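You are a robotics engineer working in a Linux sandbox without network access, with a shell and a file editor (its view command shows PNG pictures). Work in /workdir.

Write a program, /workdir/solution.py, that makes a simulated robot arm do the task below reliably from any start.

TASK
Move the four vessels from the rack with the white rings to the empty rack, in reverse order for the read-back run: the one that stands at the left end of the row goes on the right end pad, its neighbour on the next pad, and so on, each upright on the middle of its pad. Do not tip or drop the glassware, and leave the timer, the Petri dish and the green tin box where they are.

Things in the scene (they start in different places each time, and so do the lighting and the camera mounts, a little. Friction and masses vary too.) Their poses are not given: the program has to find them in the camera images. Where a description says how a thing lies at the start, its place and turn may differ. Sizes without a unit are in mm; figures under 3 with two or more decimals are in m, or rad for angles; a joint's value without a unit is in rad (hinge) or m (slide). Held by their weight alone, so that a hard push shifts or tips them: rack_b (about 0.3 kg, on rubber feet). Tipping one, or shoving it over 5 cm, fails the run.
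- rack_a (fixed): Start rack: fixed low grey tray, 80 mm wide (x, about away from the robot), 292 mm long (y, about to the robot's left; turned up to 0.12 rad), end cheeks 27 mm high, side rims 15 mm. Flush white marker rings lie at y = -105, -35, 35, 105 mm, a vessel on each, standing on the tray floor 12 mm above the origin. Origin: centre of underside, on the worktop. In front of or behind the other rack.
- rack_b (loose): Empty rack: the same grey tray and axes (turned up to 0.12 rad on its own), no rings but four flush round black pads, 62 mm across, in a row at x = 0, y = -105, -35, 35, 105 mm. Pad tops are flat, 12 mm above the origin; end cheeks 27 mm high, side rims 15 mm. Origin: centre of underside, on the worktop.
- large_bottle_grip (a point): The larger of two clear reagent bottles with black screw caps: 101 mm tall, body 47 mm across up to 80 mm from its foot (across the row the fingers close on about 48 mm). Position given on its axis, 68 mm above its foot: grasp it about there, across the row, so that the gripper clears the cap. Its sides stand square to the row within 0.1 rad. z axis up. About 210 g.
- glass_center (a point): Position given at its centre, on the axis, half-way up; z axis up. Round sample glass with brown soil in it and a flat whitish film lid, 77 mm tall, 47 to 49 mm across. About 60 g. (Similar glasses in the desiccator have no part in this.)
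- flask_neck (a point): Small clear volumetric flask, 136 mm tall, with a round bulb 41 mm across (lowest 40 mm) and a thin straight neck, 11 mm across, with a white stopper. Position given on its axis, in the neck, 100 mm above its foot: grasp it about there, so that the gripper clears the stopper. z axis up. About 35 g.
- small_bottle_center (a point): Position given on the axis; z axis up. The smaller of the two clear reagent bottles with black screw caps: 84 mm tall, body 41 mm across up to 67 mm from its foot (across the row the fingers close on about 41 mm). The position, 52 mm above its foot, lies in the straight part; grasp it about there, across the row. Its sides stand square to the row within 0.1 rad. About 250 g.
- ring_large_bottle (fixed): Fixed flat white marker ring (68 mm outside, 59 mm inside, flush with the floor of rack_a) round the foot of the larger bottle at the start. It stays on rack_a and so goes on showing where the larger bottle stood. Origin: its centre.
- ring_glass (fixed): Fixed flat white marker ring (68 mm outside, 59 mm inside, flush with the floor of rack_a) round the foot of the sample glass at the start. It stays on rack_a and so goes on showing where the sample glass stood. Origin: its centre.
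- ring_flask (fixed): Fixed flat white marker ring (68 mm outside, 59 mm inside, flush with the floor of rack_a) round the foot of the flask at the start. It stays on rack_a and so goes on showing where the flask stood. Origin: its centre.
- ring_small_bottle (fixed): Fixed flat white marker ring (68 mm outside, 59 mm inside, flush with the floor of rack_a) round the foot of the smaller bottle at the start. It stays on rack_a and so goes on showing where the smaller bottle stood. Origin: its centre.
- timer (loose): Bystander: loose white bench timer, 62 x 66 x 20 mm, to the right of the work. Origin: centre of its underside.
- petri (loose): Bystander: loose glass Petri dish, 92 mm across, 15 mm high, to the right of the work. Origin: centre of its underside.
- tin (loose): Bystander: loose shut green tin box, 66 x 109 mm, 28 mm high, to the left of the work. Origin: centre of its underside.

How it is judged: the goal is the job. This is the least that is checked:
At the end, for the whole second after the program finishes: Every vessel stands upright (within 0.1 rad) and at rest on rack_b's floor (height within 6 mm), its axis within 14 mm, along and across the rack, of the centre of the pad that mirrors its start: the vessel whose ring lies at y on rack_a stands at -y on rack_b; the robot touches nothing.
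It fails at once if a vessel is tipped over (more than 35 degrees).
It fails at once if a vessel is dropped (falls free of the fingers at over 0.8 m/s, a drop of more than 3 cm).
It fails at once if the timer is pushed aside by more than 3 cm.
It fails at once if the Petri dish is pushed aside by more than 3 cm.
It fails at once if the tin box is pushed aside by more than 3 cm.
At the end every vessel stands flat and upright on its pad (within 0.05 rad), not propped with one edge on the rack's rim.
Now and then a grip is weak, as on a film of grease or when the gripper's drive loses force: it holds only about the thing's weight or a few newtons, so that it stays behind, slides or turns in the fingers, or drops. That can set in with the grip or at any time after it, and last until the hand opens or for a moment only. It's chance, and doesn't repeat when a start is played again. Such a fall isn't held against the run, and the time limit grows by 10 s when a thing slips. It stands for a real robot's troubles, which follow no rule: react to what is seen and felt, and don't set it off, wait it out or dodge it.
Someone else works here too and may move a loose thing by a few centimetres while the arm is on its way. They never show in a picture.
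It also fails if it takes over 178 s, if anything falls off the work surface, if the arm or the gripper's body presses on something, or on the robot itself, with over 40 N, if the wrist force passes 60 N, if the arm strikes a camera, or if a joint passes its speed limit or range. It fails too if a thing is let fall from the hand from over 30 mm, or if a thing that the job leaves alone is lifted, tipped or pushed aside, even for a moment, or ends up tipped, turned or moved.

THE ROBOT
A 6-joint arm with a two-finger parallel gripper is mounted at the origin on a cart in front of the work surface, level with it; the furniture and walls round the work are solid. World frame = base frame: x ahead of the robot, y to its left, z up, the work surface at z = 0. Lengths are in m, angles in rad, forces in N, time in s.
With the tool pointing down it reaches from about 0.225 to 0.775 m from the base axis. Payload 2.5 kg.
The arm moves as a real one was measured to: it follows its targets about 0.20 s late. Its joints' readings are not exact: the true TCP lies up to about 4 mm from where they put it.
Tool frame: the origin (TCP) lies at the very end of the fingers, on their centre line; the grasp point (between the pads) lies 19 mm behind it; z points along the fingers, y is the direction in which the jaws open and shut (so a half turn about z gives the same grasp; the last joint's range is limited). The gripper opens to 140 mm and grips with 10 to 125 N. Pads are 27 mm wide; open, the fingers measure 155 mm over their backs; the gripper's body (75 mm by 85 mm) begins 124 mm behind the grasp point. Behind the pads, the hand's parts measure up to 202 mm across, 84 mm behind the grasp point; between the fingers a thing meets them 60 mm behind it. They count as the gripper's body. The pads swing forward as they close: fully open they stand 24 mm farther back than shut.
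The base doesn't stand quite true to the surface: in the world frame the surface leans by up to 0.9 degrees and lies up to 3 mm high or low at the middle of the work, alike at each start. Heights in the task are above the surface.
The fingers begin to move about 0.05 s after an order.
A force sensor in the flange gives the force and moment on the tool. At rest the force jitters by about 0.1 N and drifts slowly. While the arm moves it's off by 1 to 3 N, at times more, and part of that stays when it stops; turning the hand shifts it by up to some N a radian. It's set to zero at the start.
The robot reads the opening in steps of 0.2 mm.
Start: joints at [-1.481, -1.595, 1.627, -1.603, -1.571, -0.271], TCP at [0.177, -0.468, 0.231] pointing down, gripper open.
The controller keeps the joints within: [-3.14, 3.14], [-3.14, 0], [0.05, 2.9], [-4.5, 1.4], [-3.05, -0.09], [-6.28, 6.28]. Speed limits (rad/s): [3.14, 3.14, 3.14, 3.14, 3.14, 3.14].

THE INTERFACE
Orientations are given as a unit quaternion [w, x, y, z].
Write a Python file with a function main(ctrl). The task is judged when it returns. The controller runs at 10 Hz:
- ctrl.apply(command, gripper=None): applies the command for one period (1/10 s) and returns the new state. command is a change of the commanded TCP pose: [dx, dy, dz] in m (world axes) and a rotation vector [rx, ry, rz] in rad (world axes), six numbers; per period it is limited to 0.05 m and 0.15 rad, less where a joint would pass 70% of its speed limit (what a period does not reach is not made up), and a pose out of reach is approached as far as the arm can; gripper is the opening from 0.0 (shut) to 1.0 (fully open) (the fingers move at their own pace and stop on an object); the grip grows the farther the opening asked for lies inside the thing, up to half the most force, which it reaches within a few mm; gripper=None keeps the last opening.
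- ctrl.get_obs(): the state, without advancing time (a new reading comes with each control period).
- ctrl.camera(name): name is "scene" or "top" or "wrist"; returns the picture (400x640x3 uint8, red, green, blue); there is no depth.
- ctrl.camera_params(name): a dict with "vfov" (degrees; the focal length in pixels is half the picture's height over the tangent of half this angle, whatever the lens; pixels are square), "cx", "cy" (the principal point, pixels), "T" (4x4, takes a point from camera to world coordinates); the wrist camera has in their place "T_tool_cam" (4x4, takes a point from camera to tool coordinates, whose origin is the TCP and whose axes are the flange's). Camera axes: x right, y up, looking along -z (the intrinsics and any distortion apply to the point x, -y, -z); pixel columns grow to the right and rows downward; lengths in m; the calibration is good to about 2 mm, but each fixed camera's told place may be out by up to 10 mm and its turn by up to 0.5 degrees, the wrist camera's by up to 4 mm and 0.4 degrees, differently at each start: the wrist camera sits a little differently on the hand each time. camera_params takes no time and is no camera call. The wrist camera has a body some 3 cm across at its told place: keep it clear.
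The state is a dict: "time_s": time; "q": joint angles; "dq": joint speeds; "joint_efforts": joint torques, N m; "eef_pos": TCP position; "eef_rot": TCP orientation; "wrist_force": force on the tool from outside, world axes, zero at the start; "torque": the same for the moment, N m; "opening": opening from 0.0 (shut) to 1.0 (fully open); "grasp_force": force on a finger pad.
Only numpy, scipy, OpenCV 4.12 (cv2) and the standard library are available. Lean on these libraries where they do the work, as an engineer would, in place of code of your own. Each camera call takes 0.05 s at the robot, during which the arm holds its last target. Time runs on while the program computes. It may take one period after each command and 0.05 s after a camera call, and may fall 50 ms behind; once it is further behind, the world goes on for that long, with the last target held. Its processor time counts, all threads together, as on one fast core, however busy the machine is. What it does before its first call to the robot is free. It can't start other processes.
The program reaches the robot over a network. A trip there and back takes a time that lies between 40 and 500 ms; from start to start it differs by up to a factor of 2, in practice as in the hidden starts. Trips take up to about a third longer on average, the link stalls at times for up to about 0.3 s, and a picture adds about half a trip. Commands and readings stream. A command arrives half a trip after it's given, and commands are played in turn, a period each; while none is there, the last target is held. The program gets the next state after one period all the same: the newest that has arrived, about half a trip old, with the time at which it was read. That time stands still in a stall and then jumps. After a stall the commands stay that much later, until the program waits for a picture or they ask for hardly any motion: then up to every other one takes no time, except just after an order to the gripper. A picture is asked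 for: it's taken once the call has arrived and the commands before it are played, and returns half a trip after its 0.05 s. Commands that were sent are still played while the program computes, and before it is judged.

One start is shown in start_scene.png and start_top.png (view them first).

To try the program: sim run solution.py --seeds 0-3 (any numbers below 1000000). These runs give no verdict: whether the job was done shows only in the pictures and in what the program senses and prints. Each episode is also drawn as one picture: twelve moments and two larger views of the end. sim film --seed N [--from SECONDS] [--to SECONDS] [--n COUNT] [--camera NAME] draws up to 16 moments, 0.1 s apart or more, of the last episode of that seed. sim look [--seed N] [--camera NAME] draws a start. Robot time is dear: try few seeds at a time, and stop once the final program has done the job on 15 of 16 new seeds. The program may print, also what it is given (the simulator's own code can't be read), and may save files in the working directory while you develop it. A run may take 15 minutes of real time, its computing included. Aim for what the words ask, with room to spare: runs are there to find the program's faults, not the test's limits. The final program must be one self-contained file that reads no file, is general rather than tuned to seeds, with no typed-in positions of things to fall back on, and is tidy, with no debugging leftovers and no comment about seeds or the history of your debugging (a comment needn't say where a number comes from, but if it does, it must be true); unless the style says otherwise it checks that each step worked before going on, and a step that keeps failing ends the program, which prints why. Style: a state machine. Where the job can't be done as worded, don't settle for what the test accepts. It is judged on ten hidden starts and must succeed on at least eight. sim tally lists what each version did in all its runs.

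View /workdir/start_scene.png

View /workdir/start_top.png

```bash
cd /workdir; ls -la; sim --help; sim run --help; sim look --help; sim film --help; nproc; python3 -c "import cv2,scipy,numpy;print(cv2.__version__,scipy.__version__,numpy.__version__)"; python3 -c "import matplotlib"
```

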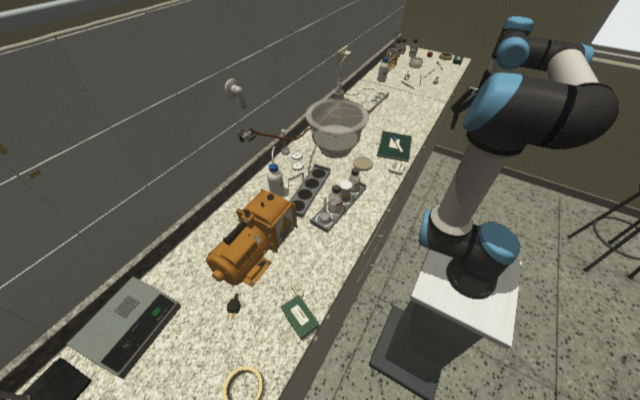

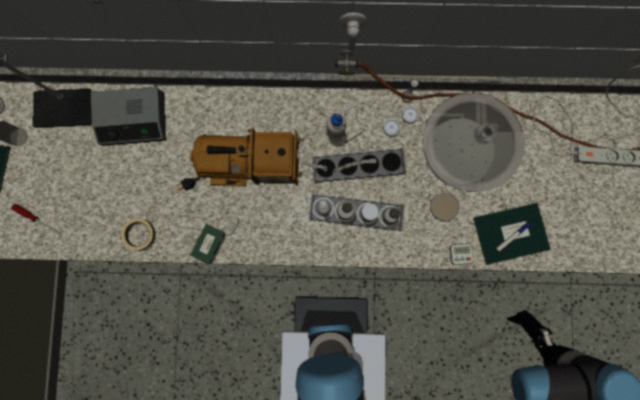

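```text
total 812
drwxr-xr-x  3 agent agent   4096 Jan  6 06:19 .
drwxr-xr-x 23 root  root    4096 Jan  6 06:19 ..
drwxr-xr-x  2 agent agent   4096 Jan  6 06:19 pics
-rw-r--r--  1 agent agent 440465 Jan  1  1970 start_scene.png
-rw-r--r--  1 agent agent 373077 Jan  1  1970 start_top.png
usage: sim [-h] {run,look,film,tally} ...

positional arguments:
  {run,look,film,tally}

options:
  -h, --help            show this help message and exit
usage: sim run [-h] [--seeds SEEDS] [--film] program

positional arguments:
  program

options:
  -h, --help     show this help message and exit
  --seeds SEEDS
  --film
usage: sim look [-h] [--seed SEED] [--camera CAMERA]

options:
  -h, --help       show this help message and exit
  --seed SEED
  --camera CAMERA
usage: sim film [-h] [--seed SEED] [--from START] [--to STOP] [--n N]
                [--camera CAMERA]

options:
  -h, --help       show this help message and exit
  --seed SEED
  --from START
  --to STOP
  --n N
  --camera CAMERA
4
4.12.0 1.16.1 2.3.5
Traceback (most recent call last):
  File "<string>", line 1, in <module>
    import matplotlib
ModuleNotFoundError: No module named 'matplotlib'
```

```bash
cd /workdir; ls pics; for s in 1 2 3; do sim look --seed $s --camera top; done; sim look --seed 1 --camera wrist; sim look --seed 1; ls pics
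```

```bash
cd /workdir; mkdir -p d; cat > p0.py <<'E'
import numpy as np, cv2, time
def main(ctrl):
    np.set_printoptions(precision=4,suppress=True)
    print(ctrl.get_obs())
    for n in ("scene","top","wrist"):
        print(n,ctrl.camera_params(n))
        im=ctrl.camera(n); print(ctrl.get_obs()['time_s'])
        cv2.imwrite(f"/workdir/d/{n}.png",im[...,::-1])
    for i in range(20):
        o=ctrl.apply([0,0,0.01 if i<8 else 0,0,0,0]); print(o['time_s'],o['eef_pos'],o['wrist_force'])
    print([a for a in dir(ctrl) if a[0]!='_'])
E
sim run p0.py --seeds 1; ls d pics
```

```text
picture: /workdir/pics/look_1.png
picture: /workdir/pics/look_2.png
picture: /workdir/pics/look_3.png
picture: /workdir/pics/look_4.png
picture: /workdir/pics/look_5.png
look_1.png
look_2.png
look_3.png
look_4.png
look_5.png
```

```text
seed 1: ran (4.71 s)
  peaks (forces smoothed over 0.04 s; joint_speed as a share of its limit): {'wrist_N': 0.64, 'joint_speed': 0.09}
  printed:
    {'time_s': 0.0, 'q': array([-1.4813, -1.5945,  1.6272, -1.6035, -1.5708, -0.2713]), 'dq': array([-0.0003, -0.    , -0.0001, -0.0001,  0.0012,  0.0006]), 'joint_efforts': array([  0.0872, -23.2619, -23.6612,  -2.6076,  -0.0122,   0.0039]), 'eef_pos': array([ 0.1765, -0.4678,  0.2312]), 'eef_rot': array([ 0.    ,  0.8225, -0.5688,  0.    ]), 'wrist_force': array([0., 0., 0.]), 'torque': array([0.008 , 0.0053, 0.003 ]), 'grasp_force': 0.0, 'opening': 1.0006857142857142}
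    scene {'vfov': 69.65206254514403, 'cx': 323.410888159425, 'cy': 198.99054705293693, 'T': array([[-0.8856,  0.3364, -0.3201,  0.2357],
           [-0.4643, -0.6492,  0.6025,  0.6617],
           [-0.0051,  0.6822,  0.7312,  0.8347],
           [ 0.    ,  0.    ,  0.    ,  1.    ]])}
    0.3
    top {'vfov': 48.89792003252931, 'cx': 322.59452602991774, 'cy': 200.5058286968671, 'T': array([[-0.0192,  0.997 , -0.0746,  0.4173],
           [-0.9997, -0.0181,  0.0148,  0.0485],
           [ 0.0134,  0.0748,  0.9971,  1.3957],
           [ 0.    ,  0.    ,  0.    ,  1.    ]])}
    0.725
    wrist {'vfov': 59.338286988231715, 'cx': 319.9076246355341, 'cy': 195.6619174228519, 'T_tool_cam': array([[-0.0011,  0.9729,  0.2311,  0.0771],
           [ 1.    ,  0.0009,  0.0011,  0.0207],
           [ 0.0009,  0.2311, -0.9729, -0.2236],
           [ 0.    ,  0.    ,  0.    ,  1.    ]])}
    1.15
    1.25 [ 0.1765 -0.4678  0.2312] [ 0.0771 -0.2155  0.1394]
    1.35 [ 0.1765 -0.4678  0.2312] [ 0.0427 -0.1877 -0.0609]
    1.45 [ 0.1765 -0.4678  0.2312] [ 0.0945  0.0591 -0.3216]
    1.55 [ 0.1765 -0.4677  0.2333] [ 0.3231  0.272  -0.64  ]
    1.65 [ 0.1765 -0.4678  0.2398] [-0.2091  0.652  -0.4251]
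    1.75 [ 0.1765 -0.4679  0.2481] [-0.1794  0.1598 -0.5449]
    1.85 [ 0.1765 -0.468   0.2573] [0.2787 0.3936 0.5232]
    1.95 [ 0.1765 -0.468   0.267 ] [ 0.6285  0.5148 -0.4649]
    2.05 [ 0.1766 -0.4679  0.2768] [ 0.1163  0.3494 -0.1284]
    2.15 [ 0.1765 -0.468   0.2868] [ 0.0454  0.7362 -0.5297]
    2.25 [ 0.1766 -0.468   0.2968] [ 0.7148  0.4913 -0.3698]
    2.35 [ 0.1765 -0.4681  0.305 ] [0.2703 0.3051 0.4649]
    2.45 [ 0.1765 -0.468   0.3088] [0.0691 0.2155 0.1508]
    2.55 [ 0.1765 -0.4679  0.3103] [-0.0843  0.2732 -0.2523]
    2.65 [ 0.1765 -0.4679  0.3109] [-0.081   0.4223 -0.1572]
    2.75 [ 0.1765 -0.4678  0.3111] [ 0.1375  0.1861 -0.3715]
    2.85 [ 0.1765 -0.4678  0.3112] [ 0.1391  0.3249 -0.2436]
    2.95 [ 0.1765 -0.4678  0.3112] [ 0.0145  0.3405 -0.5498]
    3.05 [ 0.1765 -0.4678  0.3112] [-0.0969  0.2935 -0.3969]
    3.15 [ 0.1765 -0.4678  0.3112] [ 0.0074  0.2728 -0.3275]
    ['MotionError', 'apply', 'camera', 'camera_params', 'get_obs']
seed 1 drawn, picture: /workdir/pics/film_1_1.png
1 run
d:
scene.png
top.png
wrist.png

pics:
film_1_1.png
look_1.png
look_2.png
look_3.png
look_4.png
look_5.png
```

```bash
cd /workdir; python3 -c "
import cv2,numpy as np
ims=[cv2.imread(f'pics/look_{i}.png') for i in (1,2,3)]+[cv2.imread('start_top.png')]
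print([i.shape for i in ims])
c=[cv2.resize(i[80:290,180:520],None,fx=2.6,fy=2.6,interpolation=cv2.INTER_CUBIC) for i in ims]
cv2.imwrite('d/m.png',np.vstack([np.hstack(c[:2]),np.hstack(c[2:])]))"
```

View /workdir/d/m.png

View /workdir/pics/film_1_1.png

View /workdir/d/wrist.png

```text
[(400, 640, 3), (400, 640, 3), (400, 640, 3), (400, 640, 3)]
```

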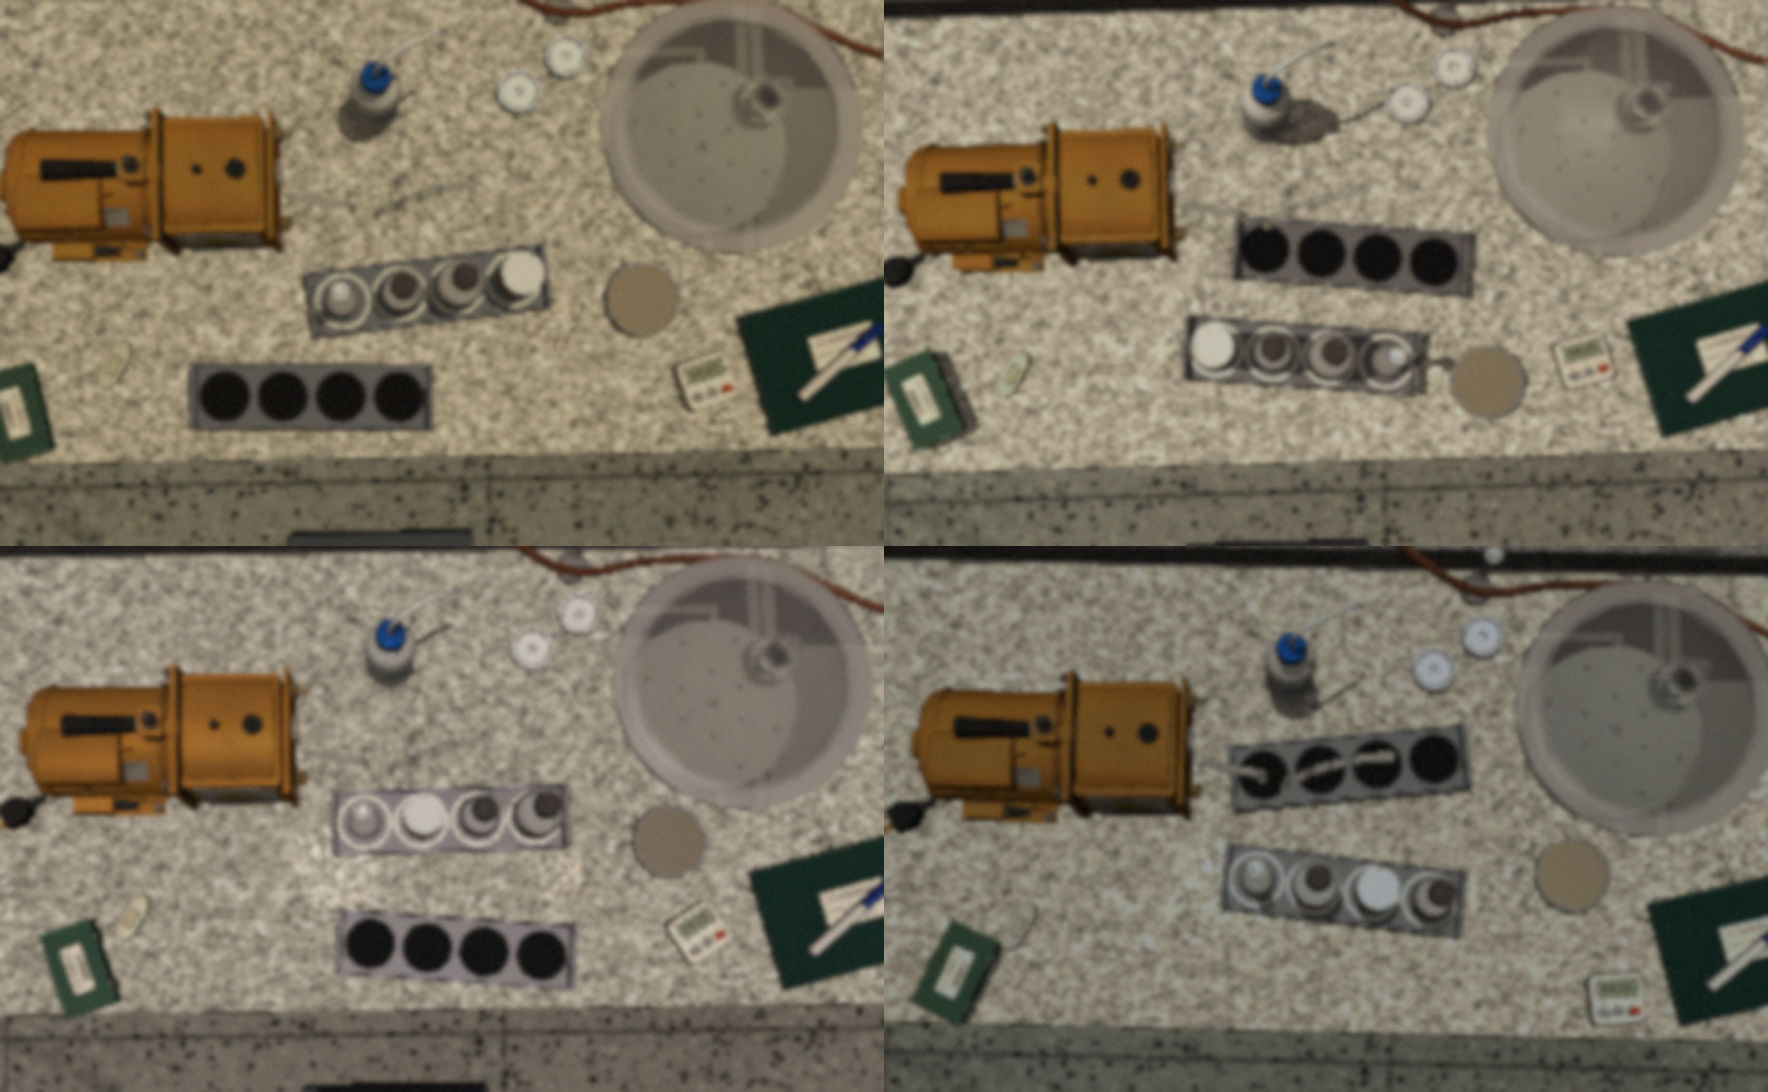

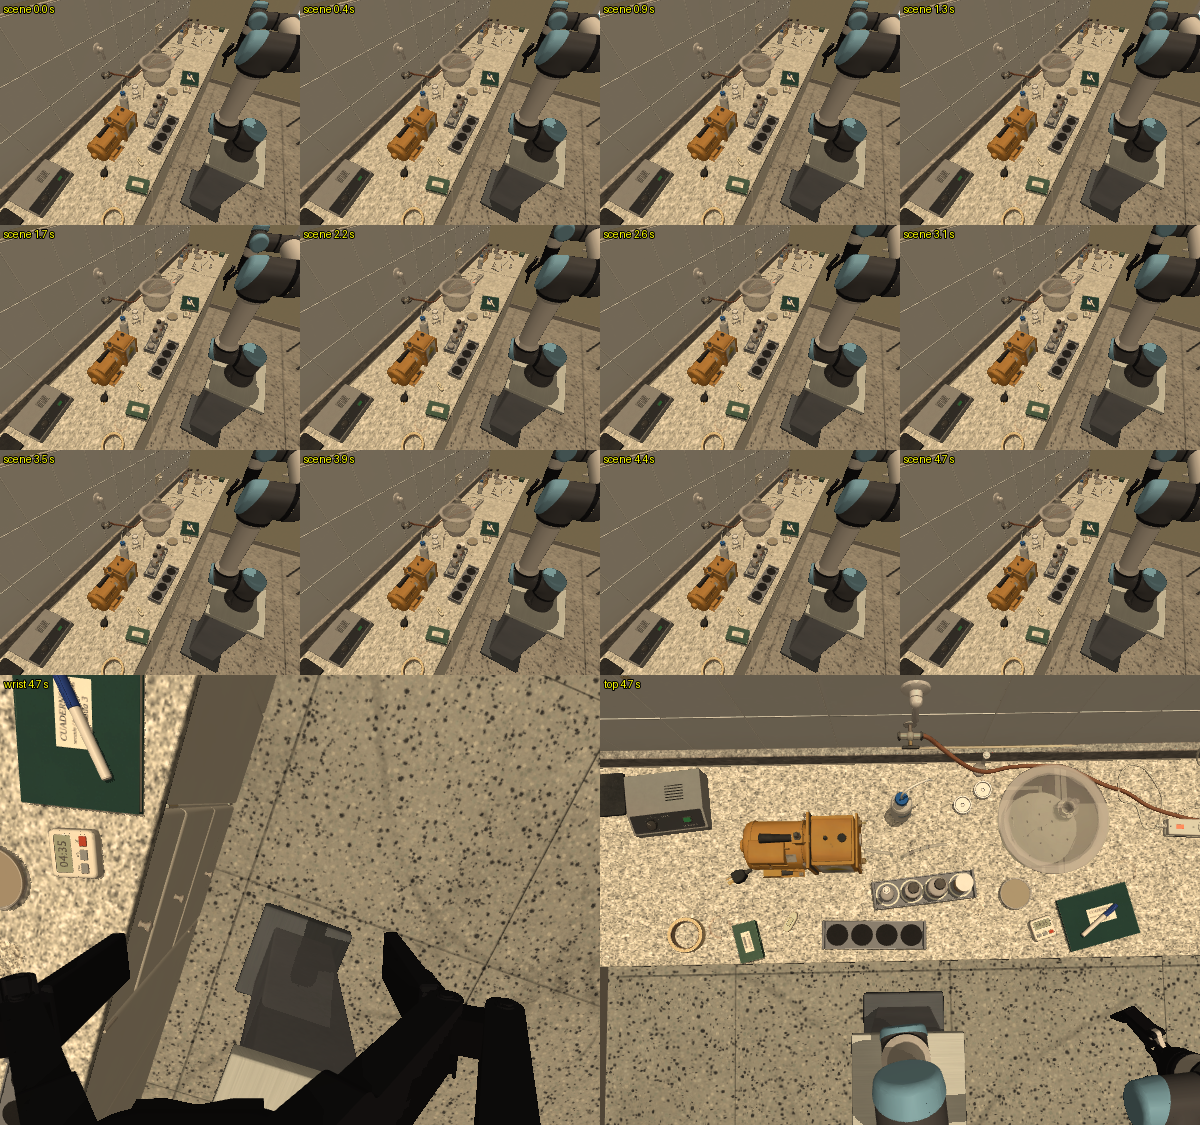

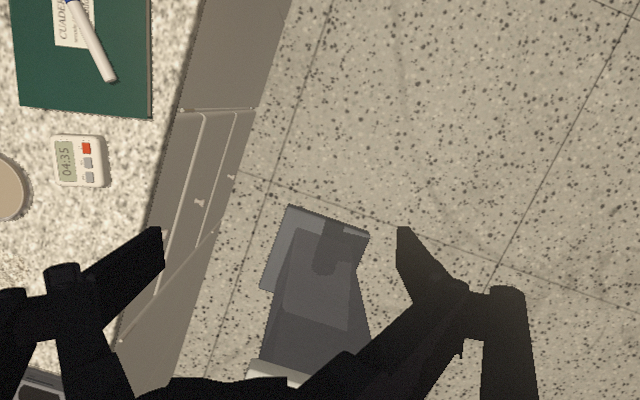

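```bash
cd /workdir; cat > p1.py <<'E'
import numpy as np, cv2, pickle, time
from scipy.spatial.transform import Rotation as Ro
def R_of(yaw): 
    c,s=np.cos(yaw),np.sin(yaw); return np.array([[c,s,0],[s,-c,0],[0,0,-1.]])
def main(ctrl):
    np.set_printoptions(precision=4,suppress=True)
    o=ctrl.get_obs(); P=o['eef_pos'].copy(); q=o['eef_rot']; R=Ro.from_quat(np.r_[q[1:],q[0]]).as_matrix()
    Y=np.arctan2(R[1,0],R[0,0]); D=[]; 
    par={n:ctrl.camera_params(n) for n in("top","scene","wrist")}
    fx={n:ctrl.camera(n) for n in("top","scene")}
    def go(p,y,g=None):
        nonlocal P,Y
        p=np.array(p); n=int(max(np.linalg.norm(p-P)/0.02,abs(y-Y)/0.09,6))+1
        s=np.linspace(0,1,n+1); s=np.diff(s*s*(3-2*s))
        for k in s: ctrl.apply(np.r_[(p-P)*k,0,0,(y-Y)*k],g)
        P,Y=p,y
        for i in range(7): o=ctrl.apply(np.zeros(6))
        im=ctrl.camera('wrist'); o=ctrl.apply(np.zeros(6))
        print(round(o['time_s'],2),o['eef_pos']-P,o['q'],o['opening'],o['wrist_force']); D.append((im,o))
    h=-np.pi/2
    go([0.5,-0.03,0.30],h)
    go([0.5,0.07,0.30],h,0.55)
    go([0.57,0.07,0.18],h)
    go([0.57,-0.06,0.18],h,0.0)
    go([0.44,-0.06,0.18],h,0.3)
    go([0.44,0.07,0.18],h,0.55)
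    go([0.5,-0.08,0.30],-h,1.0)
    pickle.dump((par,fx,D),open('/workdir/d/e_%d.pk'%(int(par['top']['cx']*1000)),'wb'))
E
sim run p1.py --seeds 1-2; ls d
cat > v.py <<'E'
import pickle,sys,cv2,numpy as np
par,fx,D=pickle.load(open(sys.argv[1],'rb'))
ims=[d[0] for d in D]+[fx['top'],fx['scene']]
cv2.imwrite(sys.argv[2],np.vstack([np.hstack(ims[i:i+3]) for i in (0,3,6)])[...,::-1])
E
i=0; for f in d/e_*.pk; do python3 v.py $f d/m$i.png; i=$((i+1)); done
```

View /workdir/d/m0.png

View /workdir/d/m1.png

```text
seed 1: ran (20.69 s)
  peaks (forces smoothed over 0.04 s; joint_speed as a share of its limit): {'wrist_N': 1.23, 'joint_speed': 0.46}
  printed:
    4.75 [-0.  0.  0.] [-0.3307 -1.5834  1.4403 -1.4277 -1.5708  1.2401] 1.0006857142857142 [-2.0348 -0.6598 -0.1475]
    6.67 [ 0.  0. -0.] [-0.1295 -1.5737  1.4307 -1.4278 -1.5708  1.4412] 0.550092857142857 [-1.989  -1.0347 -0.1539]
    8.61 [-0.  0. -0.] [-0.1133 -1.4035  1.5526 -1.7198 -1.5708  1.4575] 0.550092857142857 [-1.8499 -0.8223  0.5975]
    10.54 [ 0.  0. -0.] [-0.3408 -1.4062  1.5557 -1.7203 -1.5708  1.23  ] 0.0 [-1.881  -0.7651 -0.0114]
    12.47 [ 0.  0. -0.] [-0.442  -1.7222  1.874  -1.7226 -1.5708  1.1287] 0.29992142857142856 [-1.5343 -1.0756  0.1882]
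    14.41 [-0.  0. -0.] [-0.1477 -1.7185  1.871  -1.7232 -1.5708  1.4231] 0.550092857142857 [-1.8686 -0.7639 -0.3495]
    19.14 [-0.  0. -0.] [-0.4264 -1.5701  1.4271 -1.4278 -1.5707 -1.9973] 0.9992642857142858 [-5.1704 10.7254  0.0884]
seed 2: ran (21.49 s)
  peaks (forces smoothed over 0.04 s; joint_speed as a share of its limit): {'wrist_N': 1.23, 'joint_speed': 0.46}; upsets: ['rack_b was moved 19 mm at 9.9 s']
  printed:
    4.98 [-0. -0. -0.] [-0.3308 -1.5834  1.4403 -1.4277 -1.5708  1.24  ] 1.0006857142857142 [-0.2826 -0.8794 -0.0191]
    7.0 [-0. -0.  0.] [-0.1296 -1.5737  1.4306 -1.4277 -1.5708  1.4412] 0.550092857142857 [-0.4146 -0.9995 -0.2202]
    9.02 [ 0. -0.  0.] [-0.1134 -1.4035  1.5525 -1.7198 -1.5708  1.4575] 0.550092857142857 [-0.4118 -0.9861  0.1314]
    11.03 [-0. -0.  0.] [-0.3409 -1.4062  1.5557 -1.7203 -1.5708  1.2299] 0.0 [-0.2234 -0.8038 -0.2329]
    13.05 [-0. -0.  0.] [-0.4421 -1.7223  1.874  -1.7225 -1.5708  1.1287] 0.29992142857142856 [-0.0845 -0.7534  0.0352]
    15.06 [-0. -0.  0.] [-0.1478 -1.7186  1.8709 -1.7231 -1.5708  1.423 ] 0.550092857142857 [-0.4205 -0.8845 -0.0106]
    19.88 [-0. -0.  0.] [-0.4266 -1.5701  1.427  -1.4278 -1.5708 -1.9974] 0.9992642857142858 [-3.4774  2.9643 -0.1759]
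seed 1 drawn, picture: /workdir/pics/film_3_1.png
seed 2 drawn, picture: /workdir/pics/film_3_2.png
2 run
e_322594.pk
m.png
scene.png
top.png
wrist.png
```

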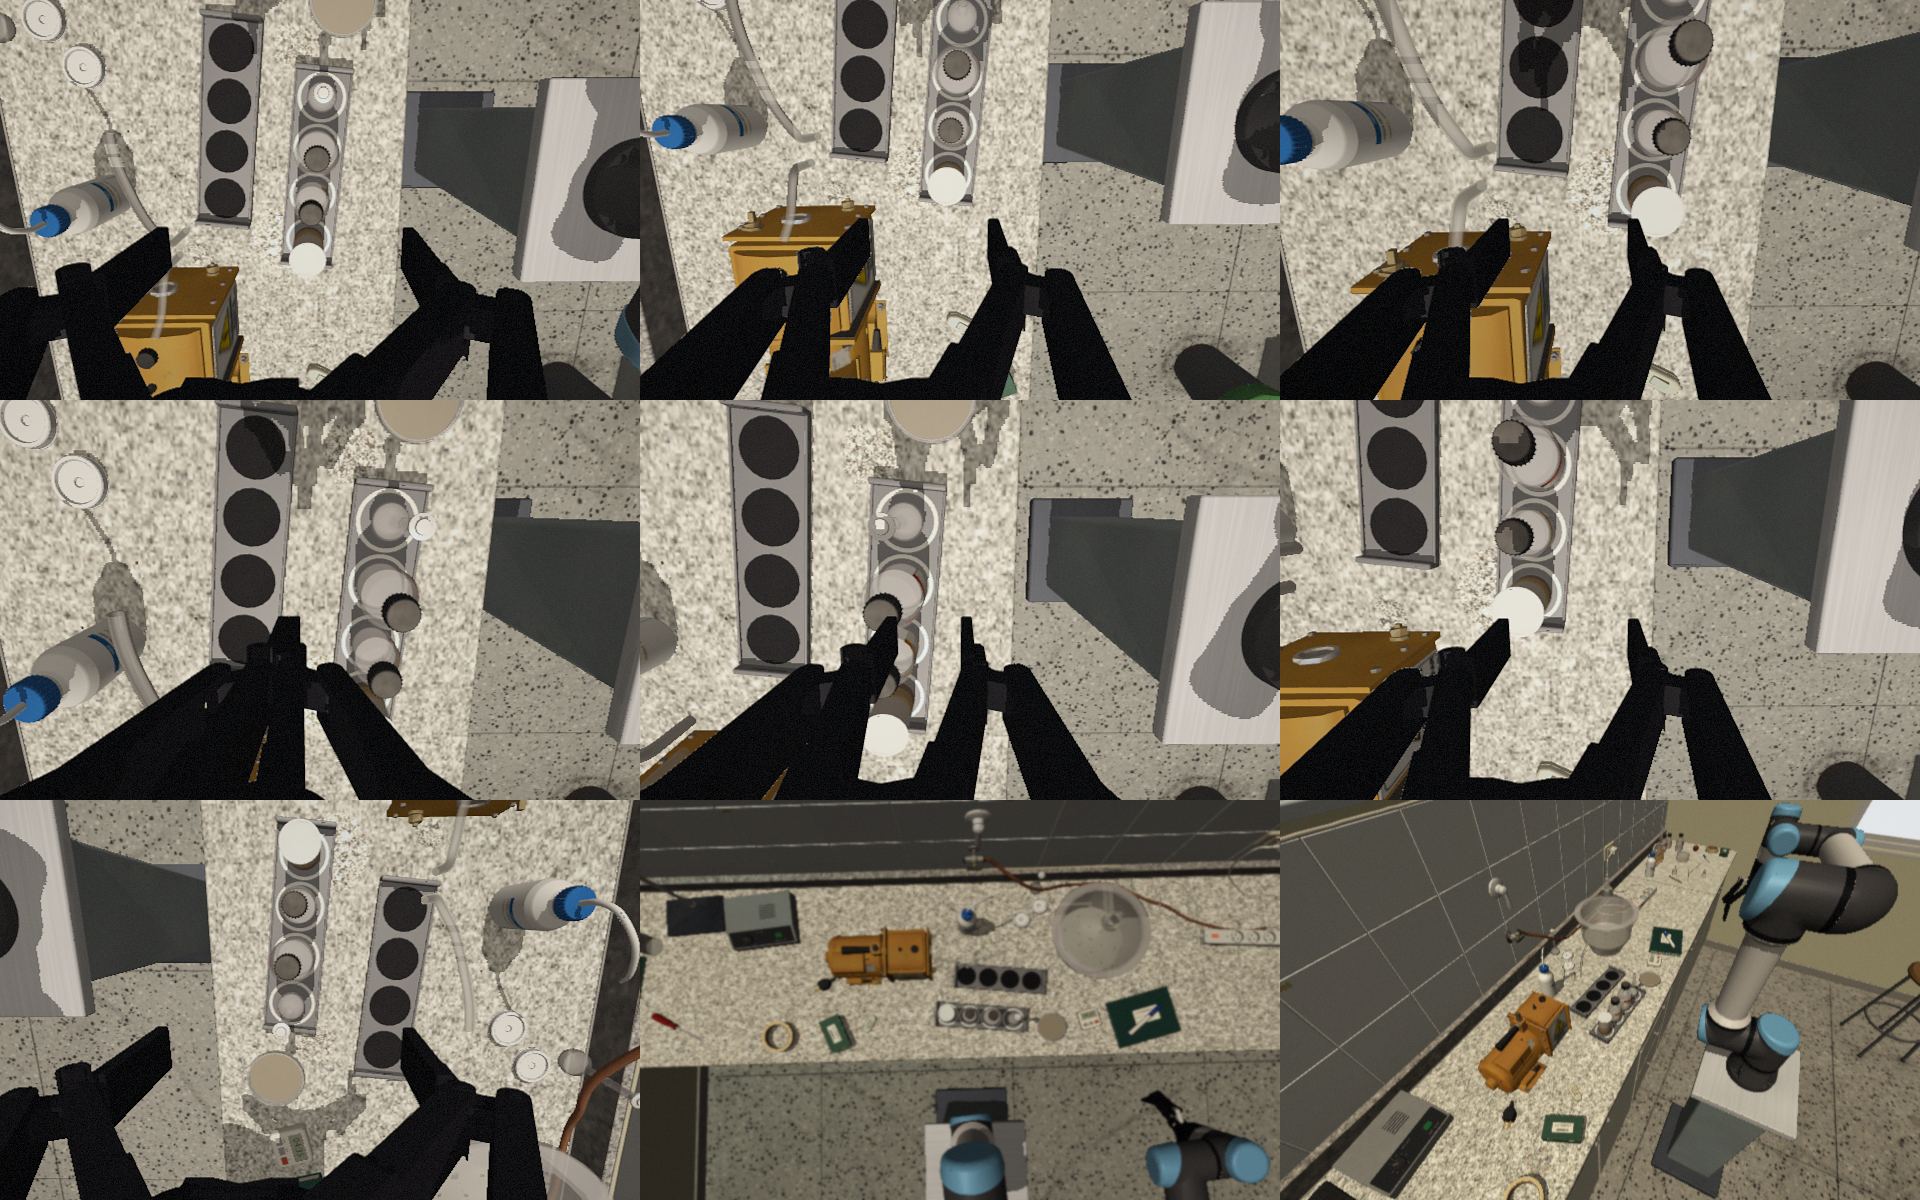

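```text
The path /workdir/d/m1.png does not exist. Please provide a valid path.
```

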